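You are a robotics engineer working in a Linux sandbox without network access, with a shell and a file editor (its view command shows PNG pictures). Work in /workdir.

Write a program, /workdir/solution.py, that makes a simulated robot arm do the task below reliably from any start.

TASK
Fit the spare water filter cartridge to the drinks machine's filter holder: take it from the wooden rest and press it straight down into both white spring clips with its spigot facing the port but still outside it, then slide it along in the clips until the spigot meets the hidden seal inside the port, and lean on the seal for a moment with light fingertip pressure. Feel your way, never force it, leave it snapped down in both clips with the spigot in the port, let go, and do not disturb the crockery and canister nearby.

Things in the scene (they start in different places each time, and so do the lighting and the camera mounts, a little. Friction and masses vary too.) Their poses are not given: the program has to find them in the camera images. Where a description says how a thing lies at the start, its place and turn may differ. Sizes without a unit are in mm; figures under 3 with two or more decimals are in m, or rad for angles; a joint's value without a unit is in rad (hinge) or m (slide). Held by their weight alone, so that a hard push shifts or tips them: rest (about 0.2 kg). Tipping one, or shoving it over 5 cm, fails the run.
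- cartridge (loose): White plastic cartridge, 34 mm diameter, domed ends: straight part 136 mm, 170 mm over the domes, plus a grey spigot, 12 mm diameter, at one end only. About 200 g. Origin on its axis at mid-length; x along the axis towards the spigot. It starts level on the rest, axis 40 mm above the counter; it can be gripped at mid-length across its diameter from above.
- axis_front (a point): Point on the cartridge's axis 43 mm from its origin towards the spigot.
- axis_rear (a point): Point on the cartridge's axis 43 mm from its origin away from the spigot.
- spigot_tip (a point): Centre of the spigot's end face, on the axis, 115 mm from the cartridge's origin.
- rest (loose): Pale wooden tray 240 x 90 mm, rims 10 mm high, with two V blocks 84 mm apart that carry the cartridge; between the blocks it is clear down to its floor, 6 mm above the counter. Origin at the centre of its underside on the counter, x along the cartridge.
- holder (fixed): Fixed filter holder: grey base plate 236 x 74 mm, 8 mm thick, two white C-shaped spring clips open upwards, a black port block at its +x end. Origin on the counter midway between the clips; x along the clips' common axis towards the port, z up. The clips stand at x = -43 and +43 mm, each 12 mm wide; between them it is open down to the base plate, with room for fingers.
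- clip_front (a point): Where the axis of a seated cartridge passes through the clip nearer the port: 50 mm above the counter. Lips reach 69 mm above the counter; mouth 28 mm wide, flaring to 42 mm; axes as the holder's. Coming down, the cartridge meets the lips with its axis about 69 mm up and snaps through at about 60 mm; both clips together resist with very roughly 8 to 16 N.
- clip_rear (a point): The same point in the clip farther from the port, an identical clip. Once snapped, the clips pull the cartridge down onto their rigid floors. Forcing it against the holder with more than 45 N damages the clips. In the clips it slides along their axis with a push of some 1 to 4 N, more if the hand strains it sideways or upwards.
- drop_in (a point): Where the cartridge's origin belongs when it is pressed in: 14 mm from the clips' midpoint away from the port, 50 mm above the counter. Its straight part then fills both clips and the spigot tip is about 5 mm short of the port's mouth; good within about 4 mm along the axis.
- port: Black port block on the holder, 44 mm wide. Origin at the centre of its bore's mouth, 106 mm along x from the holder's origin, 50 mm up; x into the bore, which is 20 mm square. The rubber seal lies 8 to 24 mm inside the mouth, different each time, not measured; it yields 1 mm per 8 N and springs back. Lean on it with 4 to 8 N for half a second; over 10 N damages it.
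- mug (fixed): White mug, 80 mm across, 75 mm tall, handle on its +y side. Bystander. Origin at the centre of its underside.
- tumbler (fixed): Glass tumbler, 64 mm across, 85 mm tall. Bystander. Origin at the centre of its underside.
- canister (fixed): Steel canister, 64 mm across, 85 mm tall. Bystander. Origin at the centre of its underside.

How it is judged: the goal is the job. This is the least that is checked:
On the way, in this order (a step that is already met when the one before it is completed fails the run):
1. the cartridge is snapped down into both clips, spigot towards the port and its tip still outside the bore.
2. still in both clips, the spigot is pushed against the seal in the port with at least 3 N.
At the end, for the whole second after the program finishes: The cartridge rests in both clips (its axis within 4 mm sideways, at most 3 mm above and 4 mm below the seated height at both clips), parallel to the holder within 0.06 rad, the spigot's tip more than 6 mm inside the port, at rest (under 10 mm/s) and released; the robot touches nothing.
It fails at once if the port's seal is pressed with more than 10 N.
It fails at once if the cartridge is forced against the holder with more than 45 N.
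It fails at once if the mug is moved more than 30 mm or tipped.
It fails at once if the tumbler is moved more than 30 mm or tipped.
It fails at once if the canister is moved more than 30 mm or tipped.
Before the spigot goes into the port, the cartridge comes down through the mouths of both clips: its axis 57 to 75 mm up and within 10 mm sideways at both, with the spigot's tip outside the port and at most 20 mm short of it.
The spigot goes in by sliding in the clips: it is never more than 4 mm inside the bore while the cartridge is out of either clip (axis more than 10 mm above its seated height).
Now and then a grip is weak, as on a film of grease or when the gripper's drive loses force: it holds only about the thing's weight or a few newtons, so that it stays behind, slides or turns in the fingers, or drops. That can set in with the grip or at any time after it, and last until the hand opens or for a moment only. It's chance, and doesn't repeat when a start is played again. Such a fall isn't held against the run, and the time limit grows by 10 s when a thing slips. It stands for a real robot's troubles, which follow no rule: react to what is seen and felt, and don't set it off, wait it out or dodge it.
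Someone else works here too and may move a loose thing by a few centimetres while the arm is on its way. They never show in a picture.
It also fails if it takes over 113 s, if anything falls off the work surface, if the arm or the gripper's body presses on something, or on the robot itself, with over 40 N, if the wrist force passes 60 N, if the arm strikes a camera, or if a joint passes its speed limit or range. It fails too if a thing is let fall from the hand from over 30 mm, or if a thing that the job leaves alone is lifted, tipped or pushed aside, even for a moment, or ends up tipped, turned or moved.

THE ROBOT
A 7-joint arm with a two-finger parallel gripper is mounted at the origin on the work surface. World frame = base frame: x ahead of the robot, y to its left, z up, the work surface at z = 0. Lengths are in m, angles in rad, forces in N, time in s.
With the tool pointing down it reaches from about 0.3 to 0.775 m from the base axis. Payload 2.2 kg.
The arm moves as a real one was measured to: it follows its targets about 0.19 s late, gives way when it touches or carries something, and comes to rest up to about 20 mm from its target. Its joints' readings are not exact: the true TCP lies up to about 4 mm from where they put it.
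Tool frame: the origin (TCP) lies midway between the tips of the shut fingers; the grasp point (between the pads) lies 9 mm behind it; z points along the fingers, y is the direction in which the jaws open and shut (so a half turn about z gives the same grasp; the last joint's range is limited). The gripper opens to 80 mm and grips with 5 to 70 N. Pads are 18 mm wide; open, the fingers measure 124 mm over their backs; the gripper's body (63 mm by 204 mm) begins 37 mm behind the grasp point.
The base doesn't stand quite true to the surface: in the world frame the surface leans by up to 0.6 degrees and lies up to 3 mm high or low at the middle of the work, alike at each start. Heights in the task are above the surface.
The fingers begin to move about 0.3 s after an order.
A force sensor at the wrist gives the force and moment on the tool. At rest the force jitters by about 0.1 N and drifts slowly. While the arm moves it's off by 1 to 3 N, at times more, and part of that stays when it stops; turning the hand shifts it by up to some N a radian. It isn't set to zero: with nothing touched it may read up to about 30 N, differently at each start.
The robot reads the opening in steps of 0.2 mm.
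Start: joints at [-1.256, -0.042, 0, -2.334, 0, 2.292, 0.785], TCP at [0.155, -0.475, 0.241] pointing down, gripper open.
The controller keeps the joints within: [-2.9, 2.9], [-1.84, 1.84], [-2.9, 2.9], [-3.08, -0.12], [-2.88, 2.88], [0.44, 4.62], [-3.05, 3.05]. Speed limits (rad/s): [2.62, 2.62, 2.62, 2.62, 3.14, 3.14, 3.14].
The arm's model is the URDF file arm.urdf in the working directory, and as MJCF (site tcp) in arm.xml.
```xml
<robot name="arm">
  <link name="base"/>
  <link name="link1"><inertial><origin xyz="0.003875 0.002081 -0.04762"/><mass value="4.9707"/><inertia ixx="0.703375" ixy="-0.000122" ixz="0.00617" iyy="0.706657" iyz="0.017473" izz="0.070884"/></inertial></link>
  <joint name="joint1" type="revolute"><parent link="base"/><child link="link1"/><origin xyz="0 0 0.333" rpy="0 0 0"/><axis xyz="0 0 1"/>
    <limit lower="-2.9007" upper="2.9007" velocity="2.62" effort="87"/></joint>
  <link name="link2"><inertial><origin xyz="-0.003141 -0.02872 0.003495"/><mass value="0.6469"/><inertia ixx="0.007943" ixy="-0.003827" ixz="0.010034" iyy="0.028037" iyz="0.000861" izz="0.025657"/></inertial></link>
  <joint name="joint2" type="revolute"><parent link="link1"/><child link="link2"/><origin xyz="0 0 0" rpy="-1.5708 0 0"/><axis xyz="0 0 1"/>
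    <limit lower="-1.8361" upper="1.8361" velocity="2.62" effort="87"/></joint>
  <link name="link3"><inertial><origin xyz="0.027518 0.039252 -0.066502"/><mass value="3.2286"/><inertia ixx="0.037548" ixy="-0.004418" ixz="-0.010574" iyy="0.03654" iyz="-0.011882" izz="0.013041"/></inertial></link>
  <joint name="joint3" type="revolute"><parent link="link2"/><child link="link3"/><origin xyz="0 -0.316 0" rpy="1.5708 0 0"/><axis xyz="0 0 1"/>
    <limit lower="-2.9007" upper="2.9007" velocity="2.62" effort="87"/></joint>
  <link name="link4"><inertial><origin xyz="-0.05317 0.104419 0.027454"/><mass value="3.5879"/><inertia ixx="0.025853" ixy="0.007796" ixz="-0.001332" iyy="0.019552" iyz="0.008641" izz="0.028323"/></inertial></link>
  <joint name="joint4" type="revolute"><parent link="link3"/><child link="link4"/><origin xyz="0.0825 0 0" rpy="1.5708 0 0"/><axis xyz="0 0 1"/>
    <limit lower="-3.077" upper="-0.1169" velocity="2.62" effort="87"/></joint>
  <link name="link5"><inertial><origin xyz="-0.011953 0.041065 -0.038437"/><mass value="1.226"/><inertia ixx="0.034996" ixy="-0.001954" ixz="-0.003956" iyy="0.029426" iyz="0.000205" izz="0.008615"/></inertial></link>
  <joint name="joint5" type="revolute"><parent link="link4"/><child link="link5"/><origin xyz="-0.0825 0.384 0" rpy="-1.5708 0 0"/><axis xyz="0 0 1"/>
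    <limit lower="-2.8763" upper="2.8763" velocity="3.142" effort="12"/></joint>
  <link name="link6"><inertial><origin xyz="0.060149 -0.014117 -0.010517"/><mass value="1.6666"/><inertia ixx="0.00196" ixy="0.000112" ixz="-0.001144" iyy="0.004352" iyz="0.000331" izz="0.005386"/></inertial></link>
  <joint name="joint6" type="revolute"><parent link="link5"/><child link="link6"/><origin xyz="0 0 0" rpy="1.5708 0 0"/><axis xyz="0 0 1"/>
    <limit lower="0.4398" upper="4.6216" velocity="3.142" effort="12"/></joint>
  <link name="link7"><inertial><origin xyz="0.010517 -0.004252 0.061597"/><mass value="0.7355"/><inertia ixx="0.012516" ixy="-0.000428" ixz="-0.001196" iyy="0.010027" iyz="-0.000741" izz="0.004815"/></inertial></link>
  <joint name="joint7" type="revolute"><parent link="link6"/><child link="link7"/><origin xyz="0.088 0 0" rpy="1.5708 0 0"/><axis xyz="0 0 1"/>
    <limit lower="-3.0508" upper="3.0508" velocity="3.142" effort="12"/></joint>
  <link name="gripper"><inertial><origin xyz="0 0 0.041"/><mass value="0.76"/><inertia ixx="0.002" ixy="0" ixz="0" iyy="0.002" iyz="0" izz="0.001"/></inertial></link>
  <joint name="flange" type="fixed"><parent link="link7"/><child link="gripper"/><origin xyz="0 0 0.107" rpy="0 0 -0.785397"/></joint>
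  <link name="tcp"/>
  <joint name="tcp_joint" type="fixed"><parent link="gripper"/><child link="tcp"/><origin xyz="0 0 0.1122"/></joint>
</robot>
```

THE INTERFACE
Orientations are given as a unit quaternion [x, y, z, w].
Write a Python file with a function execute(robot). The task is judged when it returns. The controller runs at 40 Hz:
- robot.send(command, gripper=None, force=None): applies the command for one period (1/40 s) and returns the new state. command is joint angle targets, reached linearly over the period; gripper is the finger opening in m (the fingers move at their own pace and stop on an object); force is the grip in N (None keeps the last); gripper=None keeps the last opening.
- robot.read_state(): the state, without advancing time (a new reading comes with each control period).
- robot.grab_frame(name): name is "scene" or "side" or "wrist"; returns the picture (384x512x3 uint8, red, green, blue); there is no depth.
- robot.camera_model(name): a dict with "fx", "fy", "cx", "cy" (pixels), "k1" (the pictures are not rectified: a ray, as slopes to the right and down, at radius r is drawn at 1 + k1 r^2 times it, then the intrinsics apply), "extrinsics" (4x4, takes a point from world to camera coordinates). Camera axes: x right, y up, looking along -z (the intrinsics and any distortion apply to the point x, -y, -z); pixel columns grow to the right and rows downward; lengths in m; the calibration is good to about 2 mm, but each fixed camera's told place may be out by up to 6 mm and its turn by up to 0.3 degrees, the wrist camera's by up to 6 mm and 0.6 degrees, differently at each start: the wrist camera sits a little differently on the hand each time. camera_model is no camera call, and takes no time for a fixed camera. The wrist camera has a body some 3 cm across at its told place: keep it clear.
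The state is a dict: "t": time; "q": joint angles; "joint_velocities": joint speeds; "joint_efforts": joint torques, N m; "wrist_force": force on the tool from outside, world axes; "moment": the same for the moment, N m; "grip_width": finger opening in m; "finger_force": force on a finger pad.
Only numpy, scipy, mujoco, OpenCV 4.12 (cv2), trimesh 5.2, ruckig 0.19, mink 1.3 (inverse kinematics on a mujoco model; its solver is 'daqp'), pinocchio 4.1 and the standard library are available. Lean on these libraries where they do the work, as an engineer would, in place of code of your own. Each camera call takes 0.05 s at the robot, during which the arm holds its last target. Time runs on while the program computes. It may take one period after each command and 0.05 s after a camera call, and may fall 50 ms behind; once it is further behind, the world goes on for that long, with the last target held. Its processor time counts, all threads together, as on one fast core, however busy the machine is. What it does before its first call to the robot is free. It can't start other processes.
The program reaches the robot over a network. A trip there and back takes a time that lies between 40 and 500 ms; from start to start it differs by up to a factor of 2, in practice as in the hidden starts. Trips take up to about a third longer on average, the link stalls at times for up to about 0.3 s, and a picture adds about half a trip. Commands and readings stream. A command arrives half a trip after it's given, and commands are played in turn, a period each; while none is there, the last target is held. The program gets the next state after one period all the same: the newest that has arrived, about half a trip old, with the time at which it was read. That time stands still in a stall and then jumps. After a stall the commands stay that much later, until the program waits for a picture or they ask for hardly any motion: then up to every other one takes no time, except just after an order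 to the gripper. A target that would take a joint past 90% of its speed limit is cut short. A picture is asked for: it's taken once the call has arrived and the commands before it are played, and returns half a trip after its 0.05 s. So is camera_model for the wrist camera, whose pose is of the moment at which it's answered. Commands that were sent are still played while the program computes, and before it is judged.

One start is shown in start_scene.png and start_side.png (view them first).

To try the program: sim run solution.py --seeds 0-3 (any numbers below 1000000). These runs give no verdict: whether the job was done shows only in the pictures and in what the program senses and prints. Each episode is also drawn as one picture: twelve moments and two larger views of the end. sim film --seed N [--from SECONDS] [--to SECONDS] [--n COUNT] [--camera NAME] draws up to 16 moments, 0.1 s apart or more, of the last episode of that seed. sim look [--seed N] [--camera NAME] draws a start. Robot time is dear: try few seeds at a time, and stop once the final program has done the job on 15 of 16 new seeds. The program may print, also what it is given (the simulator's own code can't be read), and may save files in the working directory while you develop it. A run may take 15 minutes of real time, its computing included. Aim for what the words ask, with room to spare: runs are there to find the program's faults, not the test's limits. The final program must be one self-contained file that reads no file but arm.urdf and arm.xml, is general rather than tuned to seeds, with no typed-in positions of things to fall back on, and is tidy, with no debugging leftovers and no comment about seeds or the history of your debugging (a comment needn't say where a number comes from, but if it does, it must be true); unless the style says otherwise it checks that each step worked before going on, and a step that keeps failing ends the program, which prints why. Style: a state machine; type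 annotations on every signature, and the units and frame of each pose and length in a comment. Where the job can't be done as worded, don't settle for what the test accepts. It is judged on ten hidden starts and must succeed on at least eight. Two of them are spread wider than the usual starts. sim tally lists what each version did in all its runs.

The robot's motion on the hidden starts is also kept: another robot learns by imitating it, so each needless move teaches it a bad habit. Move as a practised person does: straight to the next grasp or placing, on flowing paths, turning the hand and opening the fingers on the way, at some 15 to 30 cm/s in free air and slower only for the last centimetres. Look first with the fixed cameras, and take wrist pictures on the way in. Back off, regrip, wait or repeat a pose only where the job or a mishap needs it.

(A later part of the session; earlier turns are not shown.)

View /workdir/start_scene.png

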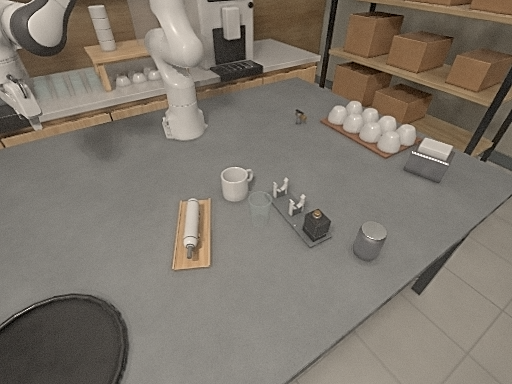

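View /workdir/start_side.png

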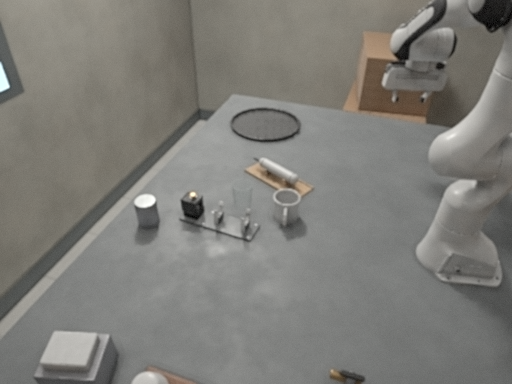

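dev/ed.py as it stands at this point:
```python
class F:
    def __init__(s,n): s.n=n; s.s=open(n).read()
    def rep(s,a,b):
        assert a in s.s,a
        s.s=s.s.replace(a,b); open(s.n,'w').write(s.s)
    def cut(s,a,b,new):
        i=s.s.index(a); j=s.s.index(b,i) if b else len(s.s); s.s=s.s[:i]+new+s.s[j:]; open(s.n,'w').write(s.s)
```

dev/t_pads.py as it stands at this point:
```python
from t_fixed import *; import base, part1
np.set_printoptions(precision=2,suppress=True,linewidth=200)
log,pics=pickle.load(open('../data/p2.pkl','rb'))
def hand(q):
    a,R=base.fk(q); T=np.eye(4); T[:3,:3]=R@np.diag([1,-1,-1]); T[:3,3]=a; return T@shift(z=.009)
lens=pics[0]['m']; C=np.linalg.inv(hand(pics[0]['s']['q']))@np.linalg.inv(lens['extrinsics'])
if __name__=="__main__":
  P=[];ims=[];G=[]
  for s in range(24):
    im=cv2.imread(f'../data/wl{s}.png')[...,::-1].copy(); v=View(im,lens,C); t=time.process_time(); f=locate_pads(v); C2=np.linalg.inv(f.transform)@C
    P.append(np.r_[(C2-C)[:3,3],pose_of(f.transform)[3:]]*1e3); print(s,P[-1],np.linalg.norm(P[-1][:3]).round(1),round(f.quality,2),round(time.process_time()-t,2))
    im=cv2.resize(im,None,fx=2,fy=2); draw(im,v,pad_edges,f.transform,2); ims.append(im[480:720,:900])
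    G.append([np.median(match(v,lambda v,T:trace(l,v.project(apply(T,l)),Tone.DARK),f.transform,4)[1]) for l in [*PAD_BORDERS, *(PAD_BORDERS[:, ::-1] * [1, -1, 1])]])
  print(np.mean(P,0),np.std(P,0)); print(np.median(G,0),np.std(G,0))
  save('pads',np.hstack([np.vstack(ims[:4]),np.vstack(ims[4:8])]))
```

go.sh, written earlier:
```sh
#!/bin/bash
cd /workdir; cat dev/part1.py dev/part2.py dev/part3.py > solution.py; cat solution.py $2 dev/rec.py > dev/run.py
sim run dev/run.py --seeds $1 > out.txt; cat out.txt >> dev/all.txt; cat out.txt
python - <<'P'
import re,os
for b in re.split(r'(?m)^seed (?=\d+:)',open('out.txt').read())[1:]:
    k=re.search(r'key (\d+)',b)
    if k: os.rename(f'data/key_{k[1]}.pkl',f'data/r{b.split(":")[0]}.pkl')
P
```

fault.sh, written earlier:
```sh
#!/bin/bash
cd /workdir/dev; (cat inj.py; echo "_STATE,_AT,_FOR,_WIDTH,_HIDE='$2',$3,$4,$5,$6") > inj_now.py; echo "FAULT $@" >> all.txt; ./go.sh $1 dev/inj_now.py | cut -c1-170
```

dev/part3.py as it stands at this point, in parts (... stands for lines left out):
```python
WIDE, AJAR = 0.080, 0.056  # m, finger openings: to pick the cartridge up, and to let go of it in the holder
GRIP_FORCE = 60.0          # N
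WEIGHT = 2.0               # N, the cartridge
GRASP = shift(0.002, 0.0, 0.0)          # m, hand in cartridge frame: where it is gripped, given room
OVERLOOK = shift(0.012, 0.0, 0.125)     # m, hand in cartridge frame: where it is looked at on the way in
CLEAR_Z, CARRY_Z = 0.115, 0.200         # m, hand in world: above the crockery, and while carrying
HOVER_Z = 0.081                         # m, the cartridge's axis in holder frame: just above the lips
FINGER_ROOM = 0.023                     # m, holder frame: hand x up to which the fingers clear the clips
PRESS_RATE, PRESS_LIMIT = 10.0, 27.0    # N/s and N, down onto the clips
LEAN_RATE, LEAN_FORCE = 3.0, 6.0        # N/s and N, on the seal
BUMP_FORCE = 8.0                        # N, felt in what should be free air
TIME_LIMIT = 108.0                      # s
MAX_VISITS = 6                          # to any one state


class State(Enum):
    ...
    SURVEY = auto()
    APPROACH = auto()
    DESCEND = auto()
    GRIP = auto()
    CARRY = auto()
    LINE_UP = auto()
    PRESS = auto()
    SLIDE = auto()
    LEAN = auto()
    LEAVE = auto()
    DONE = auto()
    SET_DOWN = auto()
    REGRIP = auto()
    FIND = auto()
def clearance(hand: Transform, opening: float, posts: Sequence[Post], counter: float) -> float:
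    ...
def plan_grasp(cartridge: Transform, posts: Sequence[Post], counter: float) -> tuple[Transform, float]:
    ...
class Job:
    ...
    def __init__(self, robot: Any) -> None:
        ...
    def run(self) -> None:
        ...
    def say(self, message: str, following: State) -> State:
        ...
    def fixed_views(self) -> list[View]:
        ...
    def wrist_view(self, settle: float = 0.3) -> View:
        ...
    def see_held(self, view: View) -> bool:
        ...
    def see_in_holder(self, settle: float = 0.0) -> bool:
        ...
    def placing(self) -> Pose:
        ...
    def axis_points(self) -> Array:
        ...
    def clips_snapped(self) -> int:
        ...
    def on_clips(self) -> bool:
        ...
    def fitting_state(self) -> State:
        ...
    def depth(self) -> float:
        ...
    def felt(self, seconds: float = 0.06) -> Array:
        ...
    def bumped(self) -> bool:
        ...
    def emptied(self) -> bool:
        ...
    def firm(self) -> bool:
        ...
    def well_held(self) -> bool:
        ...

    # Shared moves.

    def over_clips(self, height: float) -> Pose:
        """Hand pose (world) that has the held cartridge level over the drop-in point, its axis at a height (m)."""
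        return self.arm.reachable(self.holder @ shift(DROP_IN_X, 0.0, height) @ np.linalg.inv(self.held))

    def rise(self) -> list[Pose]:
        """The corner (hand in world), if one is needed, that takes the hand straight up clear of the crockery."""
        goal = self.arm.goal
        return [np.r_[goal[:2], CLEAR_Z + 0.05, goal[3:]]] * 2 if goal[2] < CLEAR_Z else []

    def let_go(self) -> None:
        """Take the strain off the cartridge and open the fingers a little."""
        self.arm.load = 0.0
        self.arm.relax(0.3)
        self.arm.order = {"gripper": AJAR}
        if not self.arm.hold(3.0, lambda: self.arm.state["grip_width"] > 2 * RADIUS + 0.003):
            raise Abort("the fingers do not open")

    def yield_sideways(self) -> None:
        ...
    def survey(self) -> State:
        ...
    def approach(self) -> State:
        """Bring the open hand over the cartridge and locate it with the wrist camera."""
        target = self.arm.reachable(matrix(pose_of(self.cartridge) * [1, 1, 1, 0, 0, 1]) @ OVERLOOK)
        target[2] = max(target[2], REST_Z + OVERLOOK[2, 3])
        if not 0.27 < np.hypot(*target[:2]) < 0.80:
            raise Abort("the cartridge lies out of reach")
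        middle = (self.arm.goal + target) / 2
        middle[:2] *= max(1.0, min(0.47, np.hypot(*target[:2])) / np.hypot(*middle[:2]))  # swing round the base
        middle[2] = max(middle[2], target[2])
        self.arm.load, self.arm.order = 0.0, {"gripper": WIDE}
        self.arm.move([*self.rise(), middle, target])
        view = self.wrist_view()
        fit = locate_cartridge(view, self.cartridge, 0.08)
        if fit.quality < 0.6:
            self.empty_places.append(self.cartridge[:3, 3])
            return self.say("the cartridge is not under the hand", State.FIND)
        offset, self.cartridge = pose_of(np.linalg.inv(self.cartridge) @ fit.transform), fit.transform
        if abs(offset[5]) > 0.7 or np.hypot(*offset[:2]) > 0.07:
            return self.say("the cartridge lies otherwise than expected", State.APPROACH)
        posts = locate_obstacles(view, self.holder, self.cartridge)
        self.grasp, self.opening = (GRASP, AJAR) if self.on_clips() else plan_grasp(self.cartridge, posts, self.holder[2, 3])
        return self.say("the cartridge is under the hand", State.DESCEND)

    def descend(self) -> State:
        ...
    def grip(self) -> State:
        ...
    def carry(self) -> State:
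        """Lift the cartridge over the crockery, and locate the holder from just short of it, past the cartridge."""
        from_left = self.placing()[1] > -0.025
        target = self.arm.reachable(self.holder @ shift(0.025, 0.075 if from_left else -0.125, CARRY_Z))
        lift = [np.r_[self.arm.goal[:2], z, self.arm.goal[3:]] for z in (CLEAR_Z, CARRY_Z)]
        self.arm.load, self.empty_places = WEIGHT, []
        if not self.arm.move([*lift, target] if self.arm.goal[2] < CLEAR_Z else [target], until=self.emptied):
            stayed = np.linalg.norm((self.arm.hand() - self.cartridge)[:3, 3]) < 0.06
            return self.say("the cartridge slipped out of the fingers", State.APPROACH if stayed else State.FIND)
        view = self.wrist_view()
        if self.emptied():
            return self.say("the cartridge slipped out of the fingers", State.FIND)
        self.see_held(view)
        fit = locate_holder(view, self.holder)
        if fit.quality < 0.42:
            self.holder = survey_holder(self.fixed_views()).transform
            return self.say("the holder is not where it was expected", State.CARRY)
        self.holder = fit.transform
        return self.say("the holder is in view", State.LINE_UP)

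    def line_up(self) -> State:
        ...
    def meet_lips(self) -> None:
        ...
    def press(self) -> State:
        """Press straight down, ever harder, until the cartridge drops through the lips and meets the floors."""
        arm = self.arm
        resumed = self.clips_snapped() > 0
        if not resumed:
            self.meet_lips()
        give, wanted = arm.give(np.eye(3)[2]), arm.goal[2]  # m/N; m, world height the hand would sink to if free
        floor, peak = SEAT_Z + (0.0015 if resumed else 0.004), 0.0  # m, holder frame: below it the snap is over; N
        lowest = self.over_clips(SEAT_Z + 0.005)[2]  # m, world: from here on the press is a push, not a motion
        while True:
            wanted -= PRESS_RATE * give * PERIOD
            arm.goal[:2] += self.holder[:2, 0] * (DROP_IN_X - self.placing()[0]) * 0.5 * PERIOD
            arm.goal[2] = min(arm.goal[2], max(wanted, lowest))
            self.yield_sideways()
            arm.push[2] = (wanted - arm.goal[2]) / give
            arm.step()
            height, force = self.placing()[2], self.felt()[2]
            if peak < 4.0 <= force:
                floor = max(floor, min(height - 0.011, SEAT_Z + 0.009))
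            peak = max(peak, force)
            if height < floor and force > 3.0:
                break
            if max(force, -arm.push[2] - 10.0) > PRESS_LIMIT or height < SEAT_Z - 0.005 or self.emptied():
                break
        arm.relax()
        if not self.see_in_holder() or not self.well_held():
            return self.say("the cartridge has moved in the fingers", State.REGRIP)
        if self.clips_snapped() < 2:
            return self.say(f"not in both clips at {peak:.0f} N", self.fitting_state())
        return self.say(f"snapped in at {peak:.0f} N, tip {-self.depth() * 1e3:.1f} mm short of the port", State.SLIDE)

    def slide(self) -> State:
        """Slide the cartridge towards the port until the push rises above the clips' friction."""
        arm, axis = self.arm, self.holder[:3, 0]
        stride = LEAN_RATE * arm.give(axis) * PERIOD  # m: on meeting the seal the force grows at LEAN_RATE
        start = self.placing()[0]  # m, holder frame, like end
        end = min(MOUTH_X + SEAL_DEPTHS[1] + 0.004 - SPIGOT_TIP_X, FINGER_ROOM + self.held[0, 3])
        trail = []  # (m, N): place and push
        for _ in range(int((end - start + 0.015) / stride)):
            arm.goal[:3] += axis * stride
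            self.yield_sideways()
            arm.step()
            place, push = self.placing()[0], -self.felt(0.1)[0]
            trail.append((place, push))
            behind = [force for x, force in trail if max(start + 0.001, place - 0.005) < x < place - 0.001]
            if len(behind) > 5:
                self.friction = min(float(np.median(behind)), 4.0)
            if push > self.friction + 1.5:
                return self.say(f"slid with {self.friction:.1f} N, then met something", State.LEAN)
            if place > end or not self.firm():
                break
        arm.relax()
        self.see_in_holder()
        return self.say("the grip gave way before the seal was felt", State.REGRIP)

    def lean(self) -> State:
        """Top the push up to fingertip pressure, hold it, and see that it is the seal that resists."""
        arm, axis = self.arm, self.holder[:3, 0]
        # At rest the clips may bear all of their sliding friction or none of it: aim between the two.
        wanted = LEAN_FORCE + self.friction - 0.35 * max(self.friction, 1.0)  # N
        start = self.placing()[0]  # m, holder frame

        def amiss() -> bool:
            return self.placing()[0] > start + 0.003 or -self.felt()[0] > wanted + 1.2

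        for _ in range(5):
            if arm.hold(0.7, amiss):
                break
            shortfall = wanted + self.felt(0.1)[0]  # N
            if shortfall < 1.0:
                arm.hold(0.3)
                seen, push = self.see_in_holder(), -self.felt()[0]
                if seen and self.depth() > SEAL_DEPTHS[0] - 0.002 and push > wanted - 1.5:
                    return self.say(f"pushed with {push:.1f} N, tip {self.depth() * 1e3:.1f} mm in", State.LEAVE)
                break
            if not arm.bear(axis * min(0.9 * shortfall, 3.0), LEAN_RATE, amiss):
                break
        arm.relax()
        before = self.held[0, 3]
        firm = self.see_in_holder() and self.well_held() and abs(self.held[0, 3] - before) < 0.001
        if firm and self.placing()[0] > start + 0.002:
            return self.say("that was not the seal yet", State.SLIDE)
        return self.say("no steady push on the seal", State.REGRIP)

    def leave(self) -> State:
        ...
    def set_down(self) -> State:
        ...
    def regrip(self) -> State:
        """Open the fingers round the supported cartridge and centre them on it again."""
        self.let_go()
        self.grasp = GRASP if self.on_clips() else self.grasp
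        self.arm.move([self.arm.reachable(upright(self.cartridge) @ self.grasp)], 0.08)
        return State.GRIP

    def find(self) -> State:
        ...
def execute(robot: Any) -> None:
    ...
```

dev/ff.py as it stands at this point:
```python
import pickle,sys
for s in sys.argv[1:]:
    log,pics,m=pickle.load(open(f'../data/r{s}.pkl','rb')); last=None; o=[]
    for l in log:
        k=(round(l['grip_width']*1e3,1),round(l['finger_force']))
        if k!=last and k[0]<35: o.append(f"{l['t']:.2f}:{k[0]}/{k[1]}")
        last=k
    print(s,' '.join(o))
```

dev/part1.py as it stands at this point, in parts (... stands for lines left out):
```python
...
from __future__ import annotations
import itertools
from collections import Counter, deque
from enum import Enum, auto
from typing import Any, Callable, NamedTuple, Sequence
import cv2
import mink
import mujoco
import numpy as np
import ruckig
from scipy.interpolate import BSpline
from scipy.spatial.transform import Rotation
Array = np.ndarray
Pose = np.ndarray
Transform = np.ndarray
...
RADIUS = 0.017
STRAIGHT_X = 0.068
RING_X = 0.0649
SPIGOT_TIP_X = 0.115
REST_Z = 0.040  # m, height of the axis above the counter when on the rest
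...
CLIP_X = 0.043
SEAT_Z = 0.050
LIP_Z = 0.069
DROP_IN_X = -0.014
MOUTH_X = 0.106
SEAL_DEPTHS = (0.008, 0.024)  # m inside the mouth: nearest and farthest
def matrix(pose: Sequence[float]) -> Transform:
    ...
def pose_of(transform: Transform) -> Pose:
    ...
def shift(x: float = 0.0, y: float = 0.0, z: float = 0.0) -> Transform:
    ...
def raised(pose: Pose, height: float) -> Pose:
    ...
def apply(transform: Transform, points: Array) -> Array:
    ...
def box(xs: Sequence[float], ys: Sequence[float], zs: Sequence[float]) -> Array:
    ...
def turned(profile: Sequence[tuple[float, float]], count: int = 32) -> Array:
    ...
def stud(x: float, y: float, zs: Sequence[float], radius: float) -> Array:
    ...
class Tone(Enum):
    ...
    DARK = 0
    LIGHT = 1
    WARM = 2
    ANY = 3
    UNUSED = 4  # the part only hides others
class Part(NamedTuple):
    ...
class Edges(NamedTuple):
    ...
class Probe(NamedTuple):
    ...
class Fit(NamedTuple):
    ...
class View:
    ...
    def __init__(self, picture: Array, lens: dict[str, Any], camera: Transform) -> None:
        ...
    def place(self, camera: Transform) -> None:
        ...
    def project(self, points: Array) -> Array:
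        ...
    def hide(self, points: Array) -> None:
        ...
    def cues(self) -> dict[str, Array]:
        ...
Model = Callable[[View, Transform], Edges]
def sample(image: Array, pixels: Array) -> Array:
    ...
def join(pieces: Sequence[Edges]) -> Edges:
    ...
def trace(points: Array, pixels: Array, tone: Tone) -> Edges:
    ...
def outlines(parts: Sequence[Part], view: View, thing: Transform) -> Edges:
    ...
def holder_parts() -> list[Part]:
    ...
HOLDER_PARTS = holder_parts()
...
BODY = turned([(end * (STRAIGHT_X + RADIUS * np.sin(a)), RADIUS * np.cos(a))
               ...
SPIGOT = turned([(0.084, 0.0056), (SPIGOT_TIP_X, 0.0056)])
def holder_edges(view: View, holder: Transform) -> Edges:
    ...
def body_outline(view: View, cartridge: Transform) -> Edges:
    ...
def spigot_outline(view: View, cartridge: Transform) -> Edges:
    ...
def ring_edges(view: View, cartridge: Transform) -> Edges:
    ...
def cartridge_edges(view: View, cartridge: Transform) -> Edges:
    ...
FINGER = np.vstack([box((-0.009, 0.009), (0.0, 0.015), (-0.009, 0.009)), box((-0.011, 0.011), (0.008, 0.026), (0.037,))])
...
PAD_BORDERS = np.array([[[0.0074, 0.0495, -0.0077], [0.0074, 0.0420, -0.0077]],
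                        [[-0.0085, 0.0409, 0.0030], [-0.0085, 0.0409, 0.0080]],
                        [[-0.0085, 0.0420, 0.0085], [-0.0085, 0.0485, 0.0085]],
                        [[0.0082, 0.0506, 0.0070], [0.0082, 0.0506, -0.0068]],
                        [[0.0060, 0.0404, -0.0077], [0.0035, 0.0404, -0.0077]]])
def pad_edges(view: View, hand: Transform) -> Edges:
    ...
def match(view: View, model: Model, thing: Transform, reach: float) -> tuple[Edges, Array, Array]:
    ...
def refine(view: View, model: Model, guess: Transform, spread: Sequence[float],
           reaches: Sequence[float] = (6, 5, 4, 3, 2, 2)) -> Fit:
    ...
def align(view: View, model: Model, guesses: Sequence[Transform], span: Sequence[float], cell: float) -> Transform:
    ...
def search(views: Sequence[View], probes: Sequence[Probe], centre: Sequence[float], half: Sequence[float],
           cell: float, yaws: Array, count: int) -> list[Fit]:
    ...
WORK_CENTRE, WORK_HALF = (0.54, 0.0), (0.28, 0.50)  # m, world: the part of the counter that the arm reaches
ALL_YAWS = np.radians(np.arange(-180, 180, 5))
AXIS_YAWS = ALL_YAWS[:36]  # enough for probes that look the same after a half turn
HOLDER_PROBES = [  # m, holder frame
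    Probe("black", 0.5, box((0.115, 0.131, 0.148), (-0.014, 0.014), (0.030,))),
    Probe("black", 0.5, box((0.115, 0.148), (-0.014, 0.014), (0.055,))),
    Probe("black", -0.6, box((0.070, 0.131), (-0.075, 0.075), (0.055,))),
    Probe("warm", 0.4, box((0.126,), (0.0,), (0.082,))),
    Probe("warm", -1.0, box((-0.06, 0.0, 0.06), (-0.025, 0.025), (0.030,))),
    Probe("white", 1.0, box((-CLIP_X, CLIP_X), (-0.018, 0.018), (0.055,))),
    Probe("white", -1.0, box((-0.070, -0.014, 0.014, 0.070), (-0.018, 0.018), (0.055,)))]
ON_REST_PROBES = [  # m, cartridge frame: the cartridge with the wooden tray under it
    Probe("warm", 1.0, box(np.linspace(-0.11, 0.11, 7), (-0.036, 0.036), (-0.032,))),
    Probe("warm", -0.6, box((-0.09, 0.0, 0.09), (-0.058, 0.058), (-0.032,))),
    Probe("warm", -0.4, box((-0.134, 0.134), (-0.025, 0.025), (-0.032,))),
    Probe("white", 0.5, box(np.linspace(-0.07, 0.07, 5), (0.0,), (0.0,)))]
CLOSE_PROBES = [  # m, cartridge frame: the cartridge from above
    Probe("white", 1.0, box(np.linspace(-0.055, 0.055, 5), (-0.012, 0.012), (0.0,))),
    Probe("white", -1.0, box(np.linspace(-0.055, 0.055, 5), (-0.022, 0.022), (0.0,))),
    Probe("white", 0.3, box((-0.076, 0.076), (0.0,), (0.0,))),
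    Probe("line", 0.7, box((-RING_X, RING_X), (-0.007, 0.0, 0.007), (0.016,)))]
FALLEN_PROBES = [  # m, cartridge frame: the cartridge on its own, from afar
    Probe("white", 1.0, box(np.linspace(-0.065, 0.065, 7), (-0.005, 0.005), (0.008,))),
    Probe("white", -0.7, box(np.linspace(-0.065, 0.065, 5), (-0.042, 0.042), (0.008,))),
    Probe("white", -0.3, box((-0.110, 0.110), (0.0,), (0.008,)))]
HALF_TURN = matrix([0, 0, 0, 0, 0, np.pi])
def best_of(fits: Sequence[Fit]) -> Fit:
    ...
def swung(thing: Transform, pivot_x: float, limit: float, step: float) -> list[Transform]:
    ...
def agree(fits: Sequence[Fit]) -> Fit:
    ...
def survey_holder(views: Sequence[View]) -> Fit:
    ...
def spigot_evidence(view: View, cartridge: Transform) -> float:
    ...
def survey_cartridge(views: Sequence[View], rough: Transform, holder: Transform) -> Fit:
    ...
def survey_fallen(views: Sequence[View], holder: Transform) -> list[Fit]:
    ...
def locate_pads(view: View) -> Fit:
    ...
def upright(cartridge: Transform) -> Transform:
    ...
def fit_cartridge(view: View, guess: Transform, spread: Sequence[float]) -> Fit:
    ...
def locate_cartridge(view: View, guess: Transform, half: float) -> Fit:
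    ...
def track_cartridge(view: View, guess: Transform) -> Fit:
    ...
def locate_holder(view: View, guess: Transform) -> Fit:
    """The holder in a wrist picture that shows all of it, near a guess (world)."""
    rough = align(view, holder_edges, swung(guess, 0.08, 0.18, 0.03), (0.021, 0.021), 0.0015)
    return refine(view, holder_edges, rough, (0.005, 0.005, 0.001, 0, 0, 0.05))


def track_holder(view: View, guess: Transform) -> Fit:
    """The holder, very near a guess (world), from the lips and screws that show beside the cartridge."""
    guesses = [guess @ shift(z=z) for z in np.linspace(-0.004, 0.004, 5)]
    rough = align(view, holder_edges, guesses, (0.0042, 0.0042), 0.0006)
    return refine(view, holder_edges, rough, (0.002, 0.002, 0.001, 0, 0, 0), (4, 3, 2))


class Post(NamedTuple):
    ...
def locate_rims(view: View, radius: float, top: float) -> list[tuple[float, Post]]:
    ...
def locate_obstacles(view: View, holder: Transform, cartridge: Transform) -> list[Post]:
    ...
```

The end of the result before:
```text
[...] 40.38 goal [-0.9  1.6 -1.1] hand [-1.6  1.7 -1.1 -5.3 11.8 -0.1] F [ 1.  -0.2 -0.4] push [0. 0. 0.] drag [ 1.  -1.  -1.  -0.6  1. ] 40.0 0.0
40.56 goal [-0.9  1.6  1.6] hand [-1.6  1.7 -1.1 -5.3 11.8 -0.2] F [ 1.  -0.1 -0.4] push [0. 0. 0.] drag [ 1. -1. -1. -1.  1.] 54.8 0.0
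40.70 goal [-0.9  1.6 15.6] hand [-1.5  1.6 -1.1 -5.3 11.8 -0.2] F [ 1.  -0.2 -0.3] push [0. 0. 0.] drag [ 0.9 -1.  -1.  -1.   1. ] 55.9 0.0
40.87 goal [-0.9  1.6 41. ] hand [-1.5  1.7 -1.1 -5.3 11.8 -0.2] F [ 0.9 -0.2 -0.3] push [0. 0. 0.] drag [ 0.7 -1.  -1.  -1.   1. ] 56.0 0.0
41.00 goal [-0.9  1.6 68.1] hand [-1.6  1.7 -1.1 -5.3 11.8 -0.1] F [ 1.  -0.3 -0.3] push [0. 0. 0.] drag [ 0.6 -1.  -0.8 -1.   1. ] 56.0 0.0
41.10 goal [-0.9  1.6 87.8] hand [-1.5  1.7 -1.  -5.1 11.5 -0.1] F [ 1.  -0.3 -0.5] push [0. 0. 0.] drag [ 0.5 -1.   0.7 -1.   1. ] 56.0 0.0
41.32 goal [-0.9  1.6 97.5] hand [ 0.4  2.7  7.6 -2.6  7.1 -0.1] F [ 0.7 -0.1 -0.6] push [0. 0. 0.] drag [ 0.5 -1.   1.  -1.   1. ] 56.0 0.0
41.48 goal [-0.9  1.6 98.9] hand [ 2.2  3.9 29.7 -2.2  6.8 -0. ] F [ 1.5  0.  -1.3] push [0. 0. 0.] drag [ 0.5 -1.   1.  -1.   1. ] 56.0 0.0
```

```bash
cd /workdir/dev; export OMP_NUM_THREADS=1 OPENBLAS_NUM_THREADS=1; python - <<'E'
from ed import F
f=F('part3.py')
f.rep("PRESS_RATE, PRESS_LIMIT = 10.0, 27.0    # N/s and N, down onto the clips","PRESS_RATES = (9.0, 2.5)                # N/s down onto the clips: until the lips are felt, and after\nPRESS_LIMIT = 25.0                      # N")
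f.cut("        give, wanted = arm.give","        arm.relax()\n        if not self.see_in_holder() or not self.well",'''        give, wanted = arm.give(np.eye(3)[2]), arm.goal[2]  # m/N; m, world height the hand would sink to if free
        lowest = self.over_clips(SEAT_Z + 0.005)[2]          # m, world: from here on the press is a push, not a motion
        through = SEAT_Z + (0.0015 if resumed else 0.004)    # m, holder frame: with the axis below it the snap is over
        peak = 0.0                                           # N
        while True:
            wanted -= PRESS_RATES[int(peak > 3.0)] * give * PERIOD
            arm.goal[2] = min(arm.goal[2], max(wanted, lowest))
            self.yield_sideways()
            arm.push[2] = (wanted - arm.goal[2]) / give
            arm.step()
            height, force = self.placing()[2], self.felt()[2]
            if height < through and peak > 4.0:
                break
            if peak < 4.0 <= force and not resumed:
                through = max(through, min(height - 0.012, SEAT_Z + 0.009))
            peak = max(peak, force)
            if max(force, -arm.push[2] - 5.0) > PRESS_LIMIT or height < SEAT_Z - 0.005 or self.emptied():
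                break
''')
f.rep('''            self.yield_sideways()
            arm.step()
            place''','''            if len(trail) * PERIOD > 0.6:  # by then the strain left from pressing has gone
                self.yield_sideways()
            arm.step()
            place''')
f.rep("        trail = []  # (m, N): place and push\n","        trail: list[tuple[float, float]] = []  # (m, N): place and push\n        lightest = self.friction               # N\n")
f.rep("4.0)\n            if push >","4.0)\n                lightest = min(lightest, self.friction)\n            if push >")
f.rep("        arm.relax()\n        self.see_held(","        self.friction = lightest  # what came later was the pads' friction\n        arm.relax()\n        self.see_held(")
f.rep('''            if arm.hold(0.7, amiss):
                break
''','''            arm.hold(0.7, amiss)
            arm.hold(1.0, lambda: amiss() or abs(self.felt(0.1)[0] - self.felt(0.3)[0]) < 0.12)
            if amiss():
                break
''')
f.cut("    def rise(self)","    def let_go",'''    def rise(self, towards: Pose) -> list[Pose]:
        """Corners (hand in world), if any are needed, that lead straight up past the crockery and bend towards a pose."""
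        here = self.arm.goal
        if here[2] > CLEAR_Z:
            return []
        top = np.r_[here[:2], max(towards[2], CLEAR_Z + 0.05), here[3:]]
        share = 0.14 / max(np.linalg.norm(towards[:2] - here[:2]), 0.28)
        return [raised(here, 0.03), top, top + share * (towards - top)]

    def grasp_between_clips(self) -> Transform:
        """The grasp (hand in cartridge frame) nearest the usual one that has the fingers clear of the clips."""
        x = (np.linalg.inv(self.holder) @ self.cartridge @ GRASP)[0, 3]  # m, holder frame
        return GRASP @ shift(np.clip(x, 0.003 - FINGER_ROOM, FINGER_ROOM - 0.003) - x)

''')
f.rep("[*self.rise(), middle, target]","self.rise(middle) + [middle, target]")
f.rep("        lift = [np.r_[self.arm.goal[:2], z, self.arm.goal[3:]] for z in (CLEAR_Z, CARRY_Z)]\n","")
f.rep("[*lift, target] if self.arm.goal[2] < CLEAR_Z else [target]","self.rise(target) + [target]")
f.cut("        posts = locate_obstacles(view","        return self.say(\"the cartridge is under",'''        if self.on_clips():
            self.grasp, self.opening = self.grasp_between_clips(), AJAR
        else:
            posts = locate_obstacles(view, self.holder, self.cartridge) + self.touched
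            self.grasp, self.opening = plan_grasp(self.cartridge, posts, self.holder[2, 3])
''')
f.rep("GRASP if self.on_clips() else self.grasp","self.grasp_between_clips() if self.on_clips() else self.grasp")
E
cat > pr.py <<'E'
import sys; from t_pads import *
np.set_printoptions(precision=1,suppress=True,linewidth=220)
for s in sys.argv[1:]:
    log,pics,m=pickle.load(open(f'../data/r{s}.pkl','rb')); L=log[pics[-4]['n']:pics[-3]['n']]; H=hand(pics[-3]['s']['q']); H=matrix(pose_of(H)*[1,1,1,0,0,1])
    P=np.array([(np.linalg.inv(H)@hand(l['q']))[:3,3] for l in L])*1e3; Fz=np.array([l['wrist_force']-L[0]['wrist_force'] for l in L])@H[:3,:3]; v=np.array([base.jac(l['q'])[2]@l['joint_velocities'] for l in L])
    print(s,'x at hover',P[0,0].round(1),'max x',P[:,0].max().round(1),'y range',P[:,1].min().round(1),P[:,1].max().round(1),'lip force',Fz[P[:,2]>6,2].max().round(1),'raw max',Fz[:,2].max().round(1),'Fx',Fz[P[:,2]>6,0].min().round(1),'speed',(v.min()*1e3).round())
E
python pr.py 8 9 10 13; ./go.sh 14-16 | grep -v '  \. '; python pr.py 14 15 16
```

```text
8 x at hover -0.8 max x 3.3 y range -0.1 1.3 lip force 7.8 raw max 48.5 Fx -1.3 speed -63.0
9 x at hover -1.9 max x 2.2 y range -4.1 0.5 lip force 9.2 raw max 13.4 Fx -1.0 speed -75.0
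10 x at hover -2.5 max x 1.0 y range -0.5 1.6 lip force 8.1 raw max 19.2 Fx -1.0 speed -74.0
13 x at hover -0.5 max x 2.9 y range -4.8 0.3 lip force 9.0 raw max 9.6 Fx -1.1 speed -75.0
seed 14: ran (34.67 s, 0.72 s of it while the program computed)
  peaks (forces smoothed over 0.04 s; joint_speed as a share of its limit): {'wrist_N': 8.25, 'joint_speed': 0.24}
  printed:
      1.3 s  SURVEY: found the holder and the cartridge
      6.6 s  APPROACH: the cartridge is under the hand
      9.8 s  GRIP: gripped
     13.1 s  CARRY: the holder is in view
     15.5 s  LINE_UP: over the clips
     20.2 s  PRESS: snapped in at 7 N, tip 6.3 mm short of the port
     26.9 s  SLIDE: slid with 0.8 N, then met something
     30.1 s  LEAN: pushed with 5.7 N, tip 20.3 mm in
     33.1 s  LEAVE: fitted: in both clips, tip 19.7 mm in
    key 3151767
seed 15: ran (34.55 s, 0.65 s of it while the program computed)
  peaks (forces smoothed over 0.04 s; joint_speed as a share of its limit): {'wrist_N': 10.43, 'joint_speed': 0.25}
  printed:
      1.5 s  SURVEY: found the holder and the cartridge
      5.3 s  APPROACH: the cartridge is under the hand
      8.9 s  GRIP: gripped
     11.7 s  CARRY: the holder is in view
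     14.4 s  LINE_UP: over the clips
     19.6 s  PRESS: snapped in at 9 N, tip 5.2 mm short of the port
     26.6 s  SLIDE: slid with 0.2 N, then met something
     29.9 s  LEAN: pushed with 5.4 N, tip 23.5 mm in
     33.0 s  LEAVE: fitted: in both clips, tip 23.0 mm in
    key 3274188
seed 16: ran (34.26 s, 0.61 s of it while the program computed)
  peaks (forces smoothed over 0.04 s; joint_speed as a share of its limit): {'wrist_N': 6.8, 'joint_speed': 0.25}
  printed:
      1.1 s  SURVEY: found the holder and the cartridge
      6.1 s  APPROACH: the cartridge is under the hand
      9.3 s  GRIP: gripped
     12.4 s  CARRY: the holder is in view
     14.8 s  LINE_UP: over the clips
     20.2 s  PRESS: snapped in at 8 N, tip 7.1 mm short of the port
     26.8 s  SLIDE: slid with 0.7 N, then met something
     29.9 s  LEAN: pushed with 5.6 N, tip 19.4 mm in
     32.8 s  LEAVE: fitted: in both clips, tip 19.0 mm in
    key 3155326
seed 14 drawn, picture: /workdir/pics/film_37_14.png
seed 15 drawn, picture: /workdir/pics/film_37_15.png
seed 16 drawn, picture: /workdir/pics/film_37_16.png
3 run
14 x at hover -2.3 max x 2.1 y range -3.1 0.6 lip force 7.5 raw max 7.5 Fx -0.9 speed -47.0
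15 x at hover -2.7 max x 1.3 y range -1.0 0.5 lip force 8.9 raw max 8.9 Fx -1.2 speed -50.0
16 x at hover -1.0 max x 3.1 y range -6.4 0.1 lip force 8.3 raw max 8.3 Fx -1.2 speed -43.0
```

```bash
cd /workdir/dev; export OMP_NUM_THREADS=1 OPENBLAS_NUM_THREADS=1; grep -A22 "^seed 16: " all.txt | grep '  \. ' | cut -c1-150; cat > t_far.py <<'E'
import sys; from t_pads import *
np.set_printoptions(precision=1,suppress=True,linewidth=220)
def mk(p,C2):
    v=View(p['im'],lens,C2); v.hide(box((0.0, 0.025), (-0.04, 0.04), (0.037, 0.050)))
    for side in (-1,1): v.hide((FINGER + [0, p['s']["grip_width"] / 2, 0]) * [1, side, 1])
    if p['s']['grip_width']<.04:
        f=track_cartridge(v,shift(-.002,0,-.002))
        for P in BODY,SPIGOT: v.hide(apply(f.transform,P))
    v.place(hand(p['s']['q'])@C2); return v
R=[]
for s in (1,2,3,5,6,7,8,9,10,11,13,14,15,16):
    log,pics,m=pickle.load(open(f'../data/r{s}.pkl','rb')); C2=np.linalg.inv(locate_pads(View(pics[2]['im'],lens,C)).transform)@C
    g=survey_holder([View(p['im'],m[p['name']],np.linalg.inv(m[p['name']]['extrinsics'])) for p in pics[:2]]).transform
    v=mk(pics[-1],C2); c=locate_cartridge(v,g@shift(0,0,.053),.04); v.hide(apply(c.transform,BODY)); ref=locate_holder(v,g); ref=refine(v,holder_edges,ref.transform,(.005,.005,.005,0,0,.05))
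    v=mk(pics[4],C2); r=align(v, holder_edges, swung(g, 0.08, 0.18, 0.03), (0.021, 0.021), 0.0015); o=[]
    for sz in (.001,.003,.006):
        f=refine(v,holder_edges,r,(.005,.005,sz,0,0,.05)); o.append(pose_of(np.linalg.inv(ref.transform)@f.transform)[[0,1,2,5]]*1e3)
    R.append(o); print(s,*o,round(f.quality,2),round(ref.quality,2))
print(np.mean(R,0),np.std(R,0))
E
python t_far.py
```

```text
          . survey_holder [475.2, -115.8, 0.0, 0.0, 0.0, -94.6] 0.69
          . survey_cartridge [489.1, 247.4, 40.0, 0.0, 0.0, 688.7] 0.93
          . locate_pads [-3.8, 3.2, 2.8, -0.9, 0.0, -3.6] 0.97
          . locate_cartridge [489.0, 247.6, 46.2, 0.0, 0.0, 718.4] 0.98 err [0.1, 0.5, 0.2, -0.6, -3.5, -2.0]
          . grasp [ 0.002  0.     0.    -0.     0.     0.   ] 0.08 0.0 []
          . track_cartridge [2.0, 0.5, 1.9, -0.6, -12.7, 1.1] 0.97 err [-1.2, 0.1, -1.0, 0.7, 1.7, -2.5]
          . track_cartridge [-4.4, -0.2, -2.8, -0.1, -8.1, -0.1] 0.88 err [-0.3, -1.1, 1.0, -0.3, -3.8, 2.2]
          . locate_holder [468.3, -116.7, 1.7, 0.0, 0.0, -104.3] 0.61
          . track_cartridge [-4.4, -0.1, -2.4, -0.1, -8.5, -2.2] 0.92 err [-1.9, -2.8, -0.8, 0.4, 2.6, -10.0]
          . track_holder [470.6, -114.4, 2.2, 0.0, 0.0, -104.3] 0.67
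          . track_cartridge [-4.4, -0.2, -2.3, -0.1, -14.3, -1.8] 0.89 err [-1.7, 0.4, -4.9, 0.8, 6.2, -0.0]
          . track_holder [470.1, -114.0, 3.0, 0.0, 0.0, -104.3] 0.68
          . track_cartridge [-4.3, -0.0, -2.7, -0.2, -26.1, -4.3] 0.89 err [-8.3, 0.7, -5.2, 1.8, 15.8, -0.2]
1 [-0.1 -0.6 -0.8  5.2] [ 0.1 -0.5  0.2  5.9] [ 0.1 -0.5  0.4  5.9] 0.71 0.8
2 [-1.   1.7 -4.8 -2.5] [-0.5  0.7 -3.1 -3.8] [-0.5  0.6 -3.  -3.6] 0.65 0.84
3 [ 5.8 -1.  -1.3  5.3] [ 6.  -0.8 -0.3  6.2] [ 6.  -0.8 -0.2  6.4] 0.6 0.42
5 [-0.4 -0.9 -0.1  5.5] [-0.4 -0.8  0.5  6. ] [-0.4 -0.7  0.6  6.1] 0.74 0.72
6 [ 20.    4.2  -1.  -25.8] [ 20.6   2.7   1.7 -22.6] [ 20.7   2.6   1.9 -22.6] 0.65 0.27
7 [ 11.7  18.4  -0.6 -75.1] [ 11.9  18.6   0.3 -75. ] [ 12.   18.6   0.3 -75. ] 0.63 0.4
8 [-1.   0.3 -2.9 -7.1] [-0.6 -0.7 -1.2 -9.7] [ -0.6  -0.7  -1.1 -10.1] 0.62 0.84
9 [ 0.2 -1.  -1.3 -1.5] [ 0.4 -0.7 -0.3 -0.9] [ 0.4 -0.7 -0.2 -0.5] 0.69 0.8
10 [ 24.7  11.2  -3.9 -74.9] [ 24.9   9.7  -1.6 -76.6] [ 25.5   8.1   1.1 -80.8] 0.62 0.3
11 [-0.8 -0.1 -2.9 -7.8] [-0.6 -0.4 -2.2 -8.7] [-0.6 -0.5 -2.1 -9. ] 0.72 0.84
13 [ 0.5 -1.1 -0.1  3.6] [ 0.5 -1.   0.7  4.6] [ 0.5 -1.   0.8  4.6] 0.69 0.81
14 [ 0.  -0.6 -1.8 -1.4] [ 0.  -0.4 -1.1 -1. ] [ 0.1 -0.4 -1.  -0.7] 0.65 0.71
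15 [ 0.2  1.  -2.4 -1.8] [ 0.3  0.1 -1.  -0.4] [ 0.4 -0.  -0.8 -0.4] 0.58 0.78
16 [-0.3 -0.9 -1.  -0.3] [-0.1 -0.5  0.4 -0.5] [-0.  -0.4  0.6 -0.7] 0.65 0.82
[[  4.3   2.2  -1.8 -12.8]
 [  4.5   1.9  -0.5 -12.6]
 [  4.5   1.7  -0.2 -12.9]] [[ 8.1  5.5  1.4 26.5]
 [ 8.2  5.4  1.2 26.9]
 [ 8.3  5.2  1.2 27.6]]
```

```bash
cd /workdir/dev; python - <<'E'
from ed import F
f=F('part1.py')
f.rep("(0.005, 0.005, 0.001, 0, 0, 0.05))","(0.005, 0.005, 0.003, 0, 0, 0.05))")
f.rep("(0.0042, 0.0042), 0.0006","(0.006, 0.006), 0.0006")
f=F('part3.py')
f.rep("        if fit.quality < 0.42:\n","        as_expected = np.linalg.norm((fit.transform - self.holder)[:3, 3]) < 0.014\n        if fit.quality < (0.38 if as_expected else 0.5):\n")
f.rep("        if not resumed:\n            self.meet_lips()\n","        if resumed:\n            arm.move([self.over_clips(SEAT_Z + 0.002)], 0.03)\n        else:\n            self.meet_lips()\n")
E
cat > moved.py <<'E'

_sv,_ap,_n=Job.survey,Job.approach,[0]
def _s(self):
    r=_sv(self); self.cartridge=self.cartridge@matrix([-.035,.04,0,0,0,.25]); return r
def _a(self):
    r=_ap(self); _a.n+=1
    if _a.n==1: self.cartridge=self.cartridge@matrix([.02,.012,0,0,0,.05])
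    return r
_a.n=0
Job.survey,Job.approach=_s,_a
E
./fault.sh 17 CARRY 0.0 0.7 0.036 1 | grep -v 'holder \['; ./fault.sh 18 PRESS 1.0 99 0.0345 1| grep -v 'holder \['; ./fault.sh 19 LINE_UP 0.1 0.4 0.045 0| grep -v 'holder \['; echo FAULT moved >> all.txt; ./go.sh 20 dev/moved.py | grep -v 'holder \['| cut -c1-170
```

```text
seed 17: ran (43.69 s, 1.03 s of it while the program computed)
  peaks (forces smoothed over 0.04 s; joint_speed as a share of its limit): {'wrist_N': 9.01, 'joint_speed': 0.3}
  printed:
          . survey_cartridge [588.1, -213.0, 40.0, 0.0, 0.0, 264.8] 0.93
      1.2 s  SURVEY: found the holder and the cartridge
          . locate_pads [2.5, 3.1, 2.8, -1.4, -0.0, -5.5] 0.9
          . locate_cartridge [585.1, -212.2, 43.3, 0.0, 0.0, 261.3] 0.98 err [0.1, 0.1, 0.0, -1.9, -3.0, -2.6]
          . grasp [ 0.002  0.     0.    -0.     0.     0.   ] 0.08 0.0 []
      5.0 s  APPROACH: the cartridge is under the hand
          . track_cartridge [2.4, -0.2, 1.5, -1.9, -6.3, 2.7] 0.99 err [-1.8, 0.3, -1.7, 1.9, 2.5, -2.2]
      8.3 s  GRIP: gripped
      9.8 s  CARRY: the cartridge slipped out of the fingers
          . locate_cartridge [585.3, -214.8, 45.1, 0.0, 0.0, 263.1] 0.97 err [-0.0, 2.3, 0.4, -1.2, -1.1, 4.1]
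     11.4 s  FIND: found the cartridge
          . locate_cartridge [585.6, -213.6, 42.9, 0.0, 0.0, 260.8] 0.98 err [-2.8, -2.0, 0.1, 0.7, 3.8, -3.9]
          . grasp [ 0.002  0.     0.    -0.     0.     0.   ] 0.08 0.0 []
     13.9 s  APPROACH: the cartridge is under the hand
          . track_cartridge [2.7, 0.2, 1.9, 0.3, -9.9, 4.1] 0.99 err [-1.8, -0.2, -1.3, -0.4, 3.6, -2.1]
     17.1 s  GRIP: gripped
          . track_cartridge [-2.7, 0.3, -2.4, 0.0, -9.7, -4.9] 0.93 err [-0.7, 1.8, -1.0, -1.3, -1.1, 4.5]
     19.8 s  CARRY: the holder is in view
          . track_cartridge [-2.6, -0.1, -2.8, -0.0, -14.9, -0.3] 0.92 err [-1.6, 0.5, -2.8, -6.1, 3.1, 11.7]
     22.5 s  LINE_UP: over the clips
          . track_cartridge [-3.0, -0.1, -0.5, -0.0, -8.3, -2.0] 0.9 err [-1.3, 0.3, -4.9, -0.6, 4.1, 0.1]
     27.8 s  PRESS: snapped in at 9 N, tip 7.7 mm short of the port
     36.1 s  SLIDE: slid with 1.1 N, then met something
          . track_cartridge [-2.8, -0.1, -2.1, -0.0, -27.3, -0.9] 0.92 err [-8.5, 1.3, -5.0, -3.2, 16.2, -1.7]
     39.2 s  LEAN: pushed with 5.9 N, tip 23.6 mm in
     42.2 s  LEAVE: fitted: in both clips, tip 23.8 mm in
    key 2993815
seed 17 drawn, picture: /workdir/pics/film_38_17.png
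1 run
seed 18: ran (43.83 s, 0.72 s of it while the program computed)
  peaks (forces smoothed over 0.04 s; joint_speed as a share of its limit): {'wrist_N': 8.19, 'joint_speed': 0.24}
  printed:
          . survey_cartridge [528.5, 236.3, 40.0, 0.0, 0.0, 439.5] 0.91
      1.1 s  SURVEY: found the holder and the cartridge
          . locate_pads [-4.2, 1.2, 3.7, -1.1, 0.0, -6.3] 1.0
          . locate_cartridge [529.4, 229.9, 46.2, 0.0, 0.0, 443.3] 0.94 err [-0.1, 0.7, 0.1, 0.7, -3.4, -2.0]
          . grasp [ 0.002  0.     0.    -0.     0.     0.   ] 0.08 0.0 []
      6.1 s  APPROACH: the cartridge is under the hand
          . track_cartridge [0.2, 1.0, 1.9, -1.2, -11.1, 2.9] 0.97 err [-1.2, -0.1, -1.1, 1.2, 2.1, -2.3]
      9.1 s  GRIP: gripped
          . track_cartridge [-4.3, -0.0, -1.8, 0.0, -9.5, -3.6] 0.92 err [-1.4, -2.2, -1.2, -1.4, -1.0, 1.1]
     12.7 s  CARRY: the holder is in view
          . track_cartridge [-4.3, -0.1, -1.9, -0.0, -11.1, -0.6] 0.85 err [-2.9, -1.7, -2.8, 2.2, 4.2, -7.0]
     15.0 s  LINE_UP: over the clips
          . track_cartridge [-4.3, -0.1, 12.0, 0.1, -22.1, -3.0] 0.85 err [0.6, -0.3, 0.5, -0.5, -2.5, -0.0]
     19.0 s  PRESS: the cartridge has moved in the fingers
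          . track_cartridge [-4.3, -0.1, -2.0, 3.0, -1.7, -0.8] 0.86 err [0.5, 0.1, -0.3, -1.3, -3.5, 2.7]
     22.3 s  GRIP: gripped at the holder
          . track_cartridge [-0.9, -0.1, 0.5, 0.0, -1.1, -3.1] 0.86 err [1.4, -0.4, -1.1, -0.4, -2.8, -0.1]
     23.8 s  LINE_UP: over the clips
          . track_cartridge [-0.9, -0.2, 0.5, -0.0, -8.0, -1.7] 0.87 err [-1.3, 0.4, -4.6, 0.7, 4.5, -0.3]
     28.6 s  PRESS: snapped in at 8 N, tip 9.0 mm short of the port
     36.5 s  SLIDE: slid with 0.2 N, then met something
          . track_cartridge [-0.8, -0.2, 0.0, 0.0, -21.3, -2.0] 0.92 err [-6.9, 1.8, -4.9, 2.4, 13.5, 0.8]
     39.5 s  LEAN: pushed with 5.1 N, tip 22.8 mm in
     42.3 s  LEAVE: fitted: in both clips, tip 22.2 mm in
    key 2827336
seed 18 drawn, picture: /workdir/pics/film_39_18.png
1 run
seed 19: ran (47.3 s, 1.88 s of it while the program computed)
  peaks (forces smoothed over 0.04 s; joint_speed as a share of its limit): {'wrist_N': 17.42, 'joint_speed': 0.31}
  printed:
          . survey_cartridge [549.0, 255.0, 40.0, 0.0, 0.0, 147.2] 0.94
      1.7 s  SURVEY: found the holder and the cartridge
          . locate_pads [-2.5, 5.4, 0.1, -1.0, 0.0, -3.6] 0.78
          . locate_cartridge [555.5, 249.4, 45.8, 0.0, 0.0, 147.6] 0.98 err [-0.3, 1.0, 0.1, 1.1, -2.8, -1.5]
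          . grasp [ 0.002  0.     0.    -0.     0.     0.   ] 0.08 0.0 []
      7.2 s  APPROACH: the cartridge is under the hand
          . track_cartridge [-0.3, 1.9, 2.0, 0.2, -20.4, -0.1] 0.96 err [-1.2, -0.1, -1.1, -0.2, 2.3, -2.0]
     10.9 s  GRIP: gripped
          . track_cartridge [-4.8, -0.5, -1.8, -0.1, -12.6, -1.9] 0.9 err [-1.3, -2.1, -0.7, -1.0, -1.5, -1.0]
     14.8 s  CARRY: the holder is in view
          . track_cartridge [1.3, -3.4, -8.7, -0.3, -9.9, 17.3] 0.4 err [-1.6, -2.1, 1.7, 1.0, -1.0, -14.7]
     17.4 s  LINE_UP: the cartridge is not seen in the fingers
          . locate_cartridge [564.7, -203.6, 16.3, 0.0, 0.0, -411.6] 0.99 err [0.7, -3.2, 2.8, -1.8, -6.8, -3.9]
     21.1 s  FIND: found the cartridge
          . locate_cartridge [564.7, -204.2, 19.0, 0.0, 0.0, -415.5] 0.96 err [-0.1, -0.7, 0.2, -0.9, -3.3, 2.2]
          . grasp [ 0.002  0.     0.    -0.28   0.     0.   ] 0.056 0.0094 []
     23.3 s  APPROACH: the cartridge is under the hand
     25.9 s  GRIP: the hand met something
          . locate_cartridge [564.3, -203.9, 18.4, 0.0, 0.0, -413.2] 0.96 err [-2.0, -2.8, -0.4, -7.2, 4.3, -1.7]
          . grasp [ 0.002  0.     0.    -0.14   0.     0.   ] 0.056 0.0157 [[0.599, -0.125, 0.036, 0.015]]
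     28.4 s  APPROACH: the cartridge is under the hand
     30.8 s  GRIP: the hand met something
          . locate_cartridge [564.2, -203.9, 18.6, 0.0, 0.0, -414.5] 0.96 err [-2.2, -3.1, -0.5, -7.2, 2.2, -1.9]
          . grasp [ 0.002  0.     0.    -0.14   0.     0.   ] 0.056 0.015 [[0.599, -0.125, 0.036, 0.015]]
     33.2 s  APPROACH: the cartridge is under the hand
     35.7 s  GRIP: the hand met something
          . locate_cartridge [564.2, -203.9, 18.5, 0.0, 0.0, -415.8] 0.96 err [-2.2, -3.1, -0.5, -7.3, 2.3, -1.9]
          . grasp [ 0.002  0.     0.    -0.14   0.     0.   ] 0.056 0.0153 [[0.599, -0.125, 0.036, 0.015]]
     38.0 s  APPROACH: the cartridge is under the hand
     40.4 s  GRIP: the hand met something
          . locate_cartridge [564.2, -204.0, 18.6, 0.0, 0.0, -414.4] 0.96 err [-2.2, -3.1, -0.5, -7.3, 2.5, -1.9]
          . grasp [ 0.002  0.     0.    -0.14   0.     0.   ] 0.056 0.0151 [[0.599, -0.125, 0.036, 0.015]]
     42.7 s  APPROACH: the cartridge is under the hand
     45.1 s  GRIP: the hand met something
    Stopped: APPROACH has been tried 6 times
    key 2938511
seed 19 drawn, picture: /workdir/pics/film_40_19.png
1 run
seed 20: ran (38.41 s, 0.92 s of it while the program computed)
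  peaks (forces smoothed over 0.04 s; joint_speed as a share of its limit): {'wrist_N': 10.18, 'joint_speed': 0.22}
  printed:
          . survey_cartridge [538.1, 130.0, 40.0, 0.0, 0.0, 589.5] 0.94
      1.4 s  SURVEY: found the holder and the cartridge
          . locate_pads [-0.7, 1.8, 1.4, 0.6, -0.0, 1.1] 0.96
          . locate_cartridge [537.9, 132.0, 45.2, 0.0, 0.0, 595.4] 0.98 err [0.4, -0.3, 0.2, -1.8, -3.1, -2.8]
          . grasp [ 0.002  0.     0.    -0.     0.     0.   ] 0.08 0.0 []
      6.2 s  APPROACH: the cartridge is under the hand
          . track_cartridge [-0.1, 3.5, -6.4, -1.3, 33.9, -43.6] 0.27 err [-0.8, -0.5, -1.2, 0.8, 1.4, 2.3]
      8.7 s  GRIP: the cartridge is not between the pads
          . locate_cartridge [537.8, 131.6, 44.8, 0.0, 0.0, 592.0] 0.98 err [-0.2, -1.1, 0.4, -0.7, -2.2, 1.9]
          . grasp [ 0.002  0.     0.    -0.     0.     0.   ] 0.08 0.0 []
     10.8 s  APPROACH: the cartridge is under the hand
          . track_cartridge [2.9, 1.2, 1.6, -0.9, -16.4, -4.4] 0.94 err [-0.9, -1.3, -1.1, 0.9, 1.9, 1.7]
     14.2 s  GRIP: gripped
          . track_cartridge [-3.8, -0.2, -1.5, 0.0, 2.3, -2.2] 0.89 err [0.1, -1.8, -1.9, -0.6, -0.2, 1.5]
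     17.2 s  CARRY: the holder is in view
          . track_cartridge [-3.8, -0.2, -1.1, 0.0, 4.9, -2.0] 0.9 err [-3.0, -4.0, -2.1, -0.3, 4.5, -4.7]
     19.8 s  LINE_UP: over the clips
          . track_cartridge [-3.8, -0.3, -1.0, 0.0, 5.4, -2.6] 0.89 err [-1.5, 0.0, -4.9, 1.6, 5.6, -0.7]
     25.4 s  PRESS: snapped in at 8 N, tip 8.3 mm short of the port
     30.4 s  SLIDE: slid with 0.7 N, then met something
          . track_cartridge [-3.8, -0.2, -1.5, 0.0, -8.3, -2.8] 0.9 err [-8.8, -0.5, -5.0, 4.9, 15.2, -1.8]
     33.7 s  LEAN: pushed with 5.7 N, tip 9.3 mm in
     36.8 s  LEAVE: fitted: in both clips, tip 9.3 mm in
    key 3391252
seed 20 drawn, picture: /workdir/pics/film_41_20.png
1 run
```

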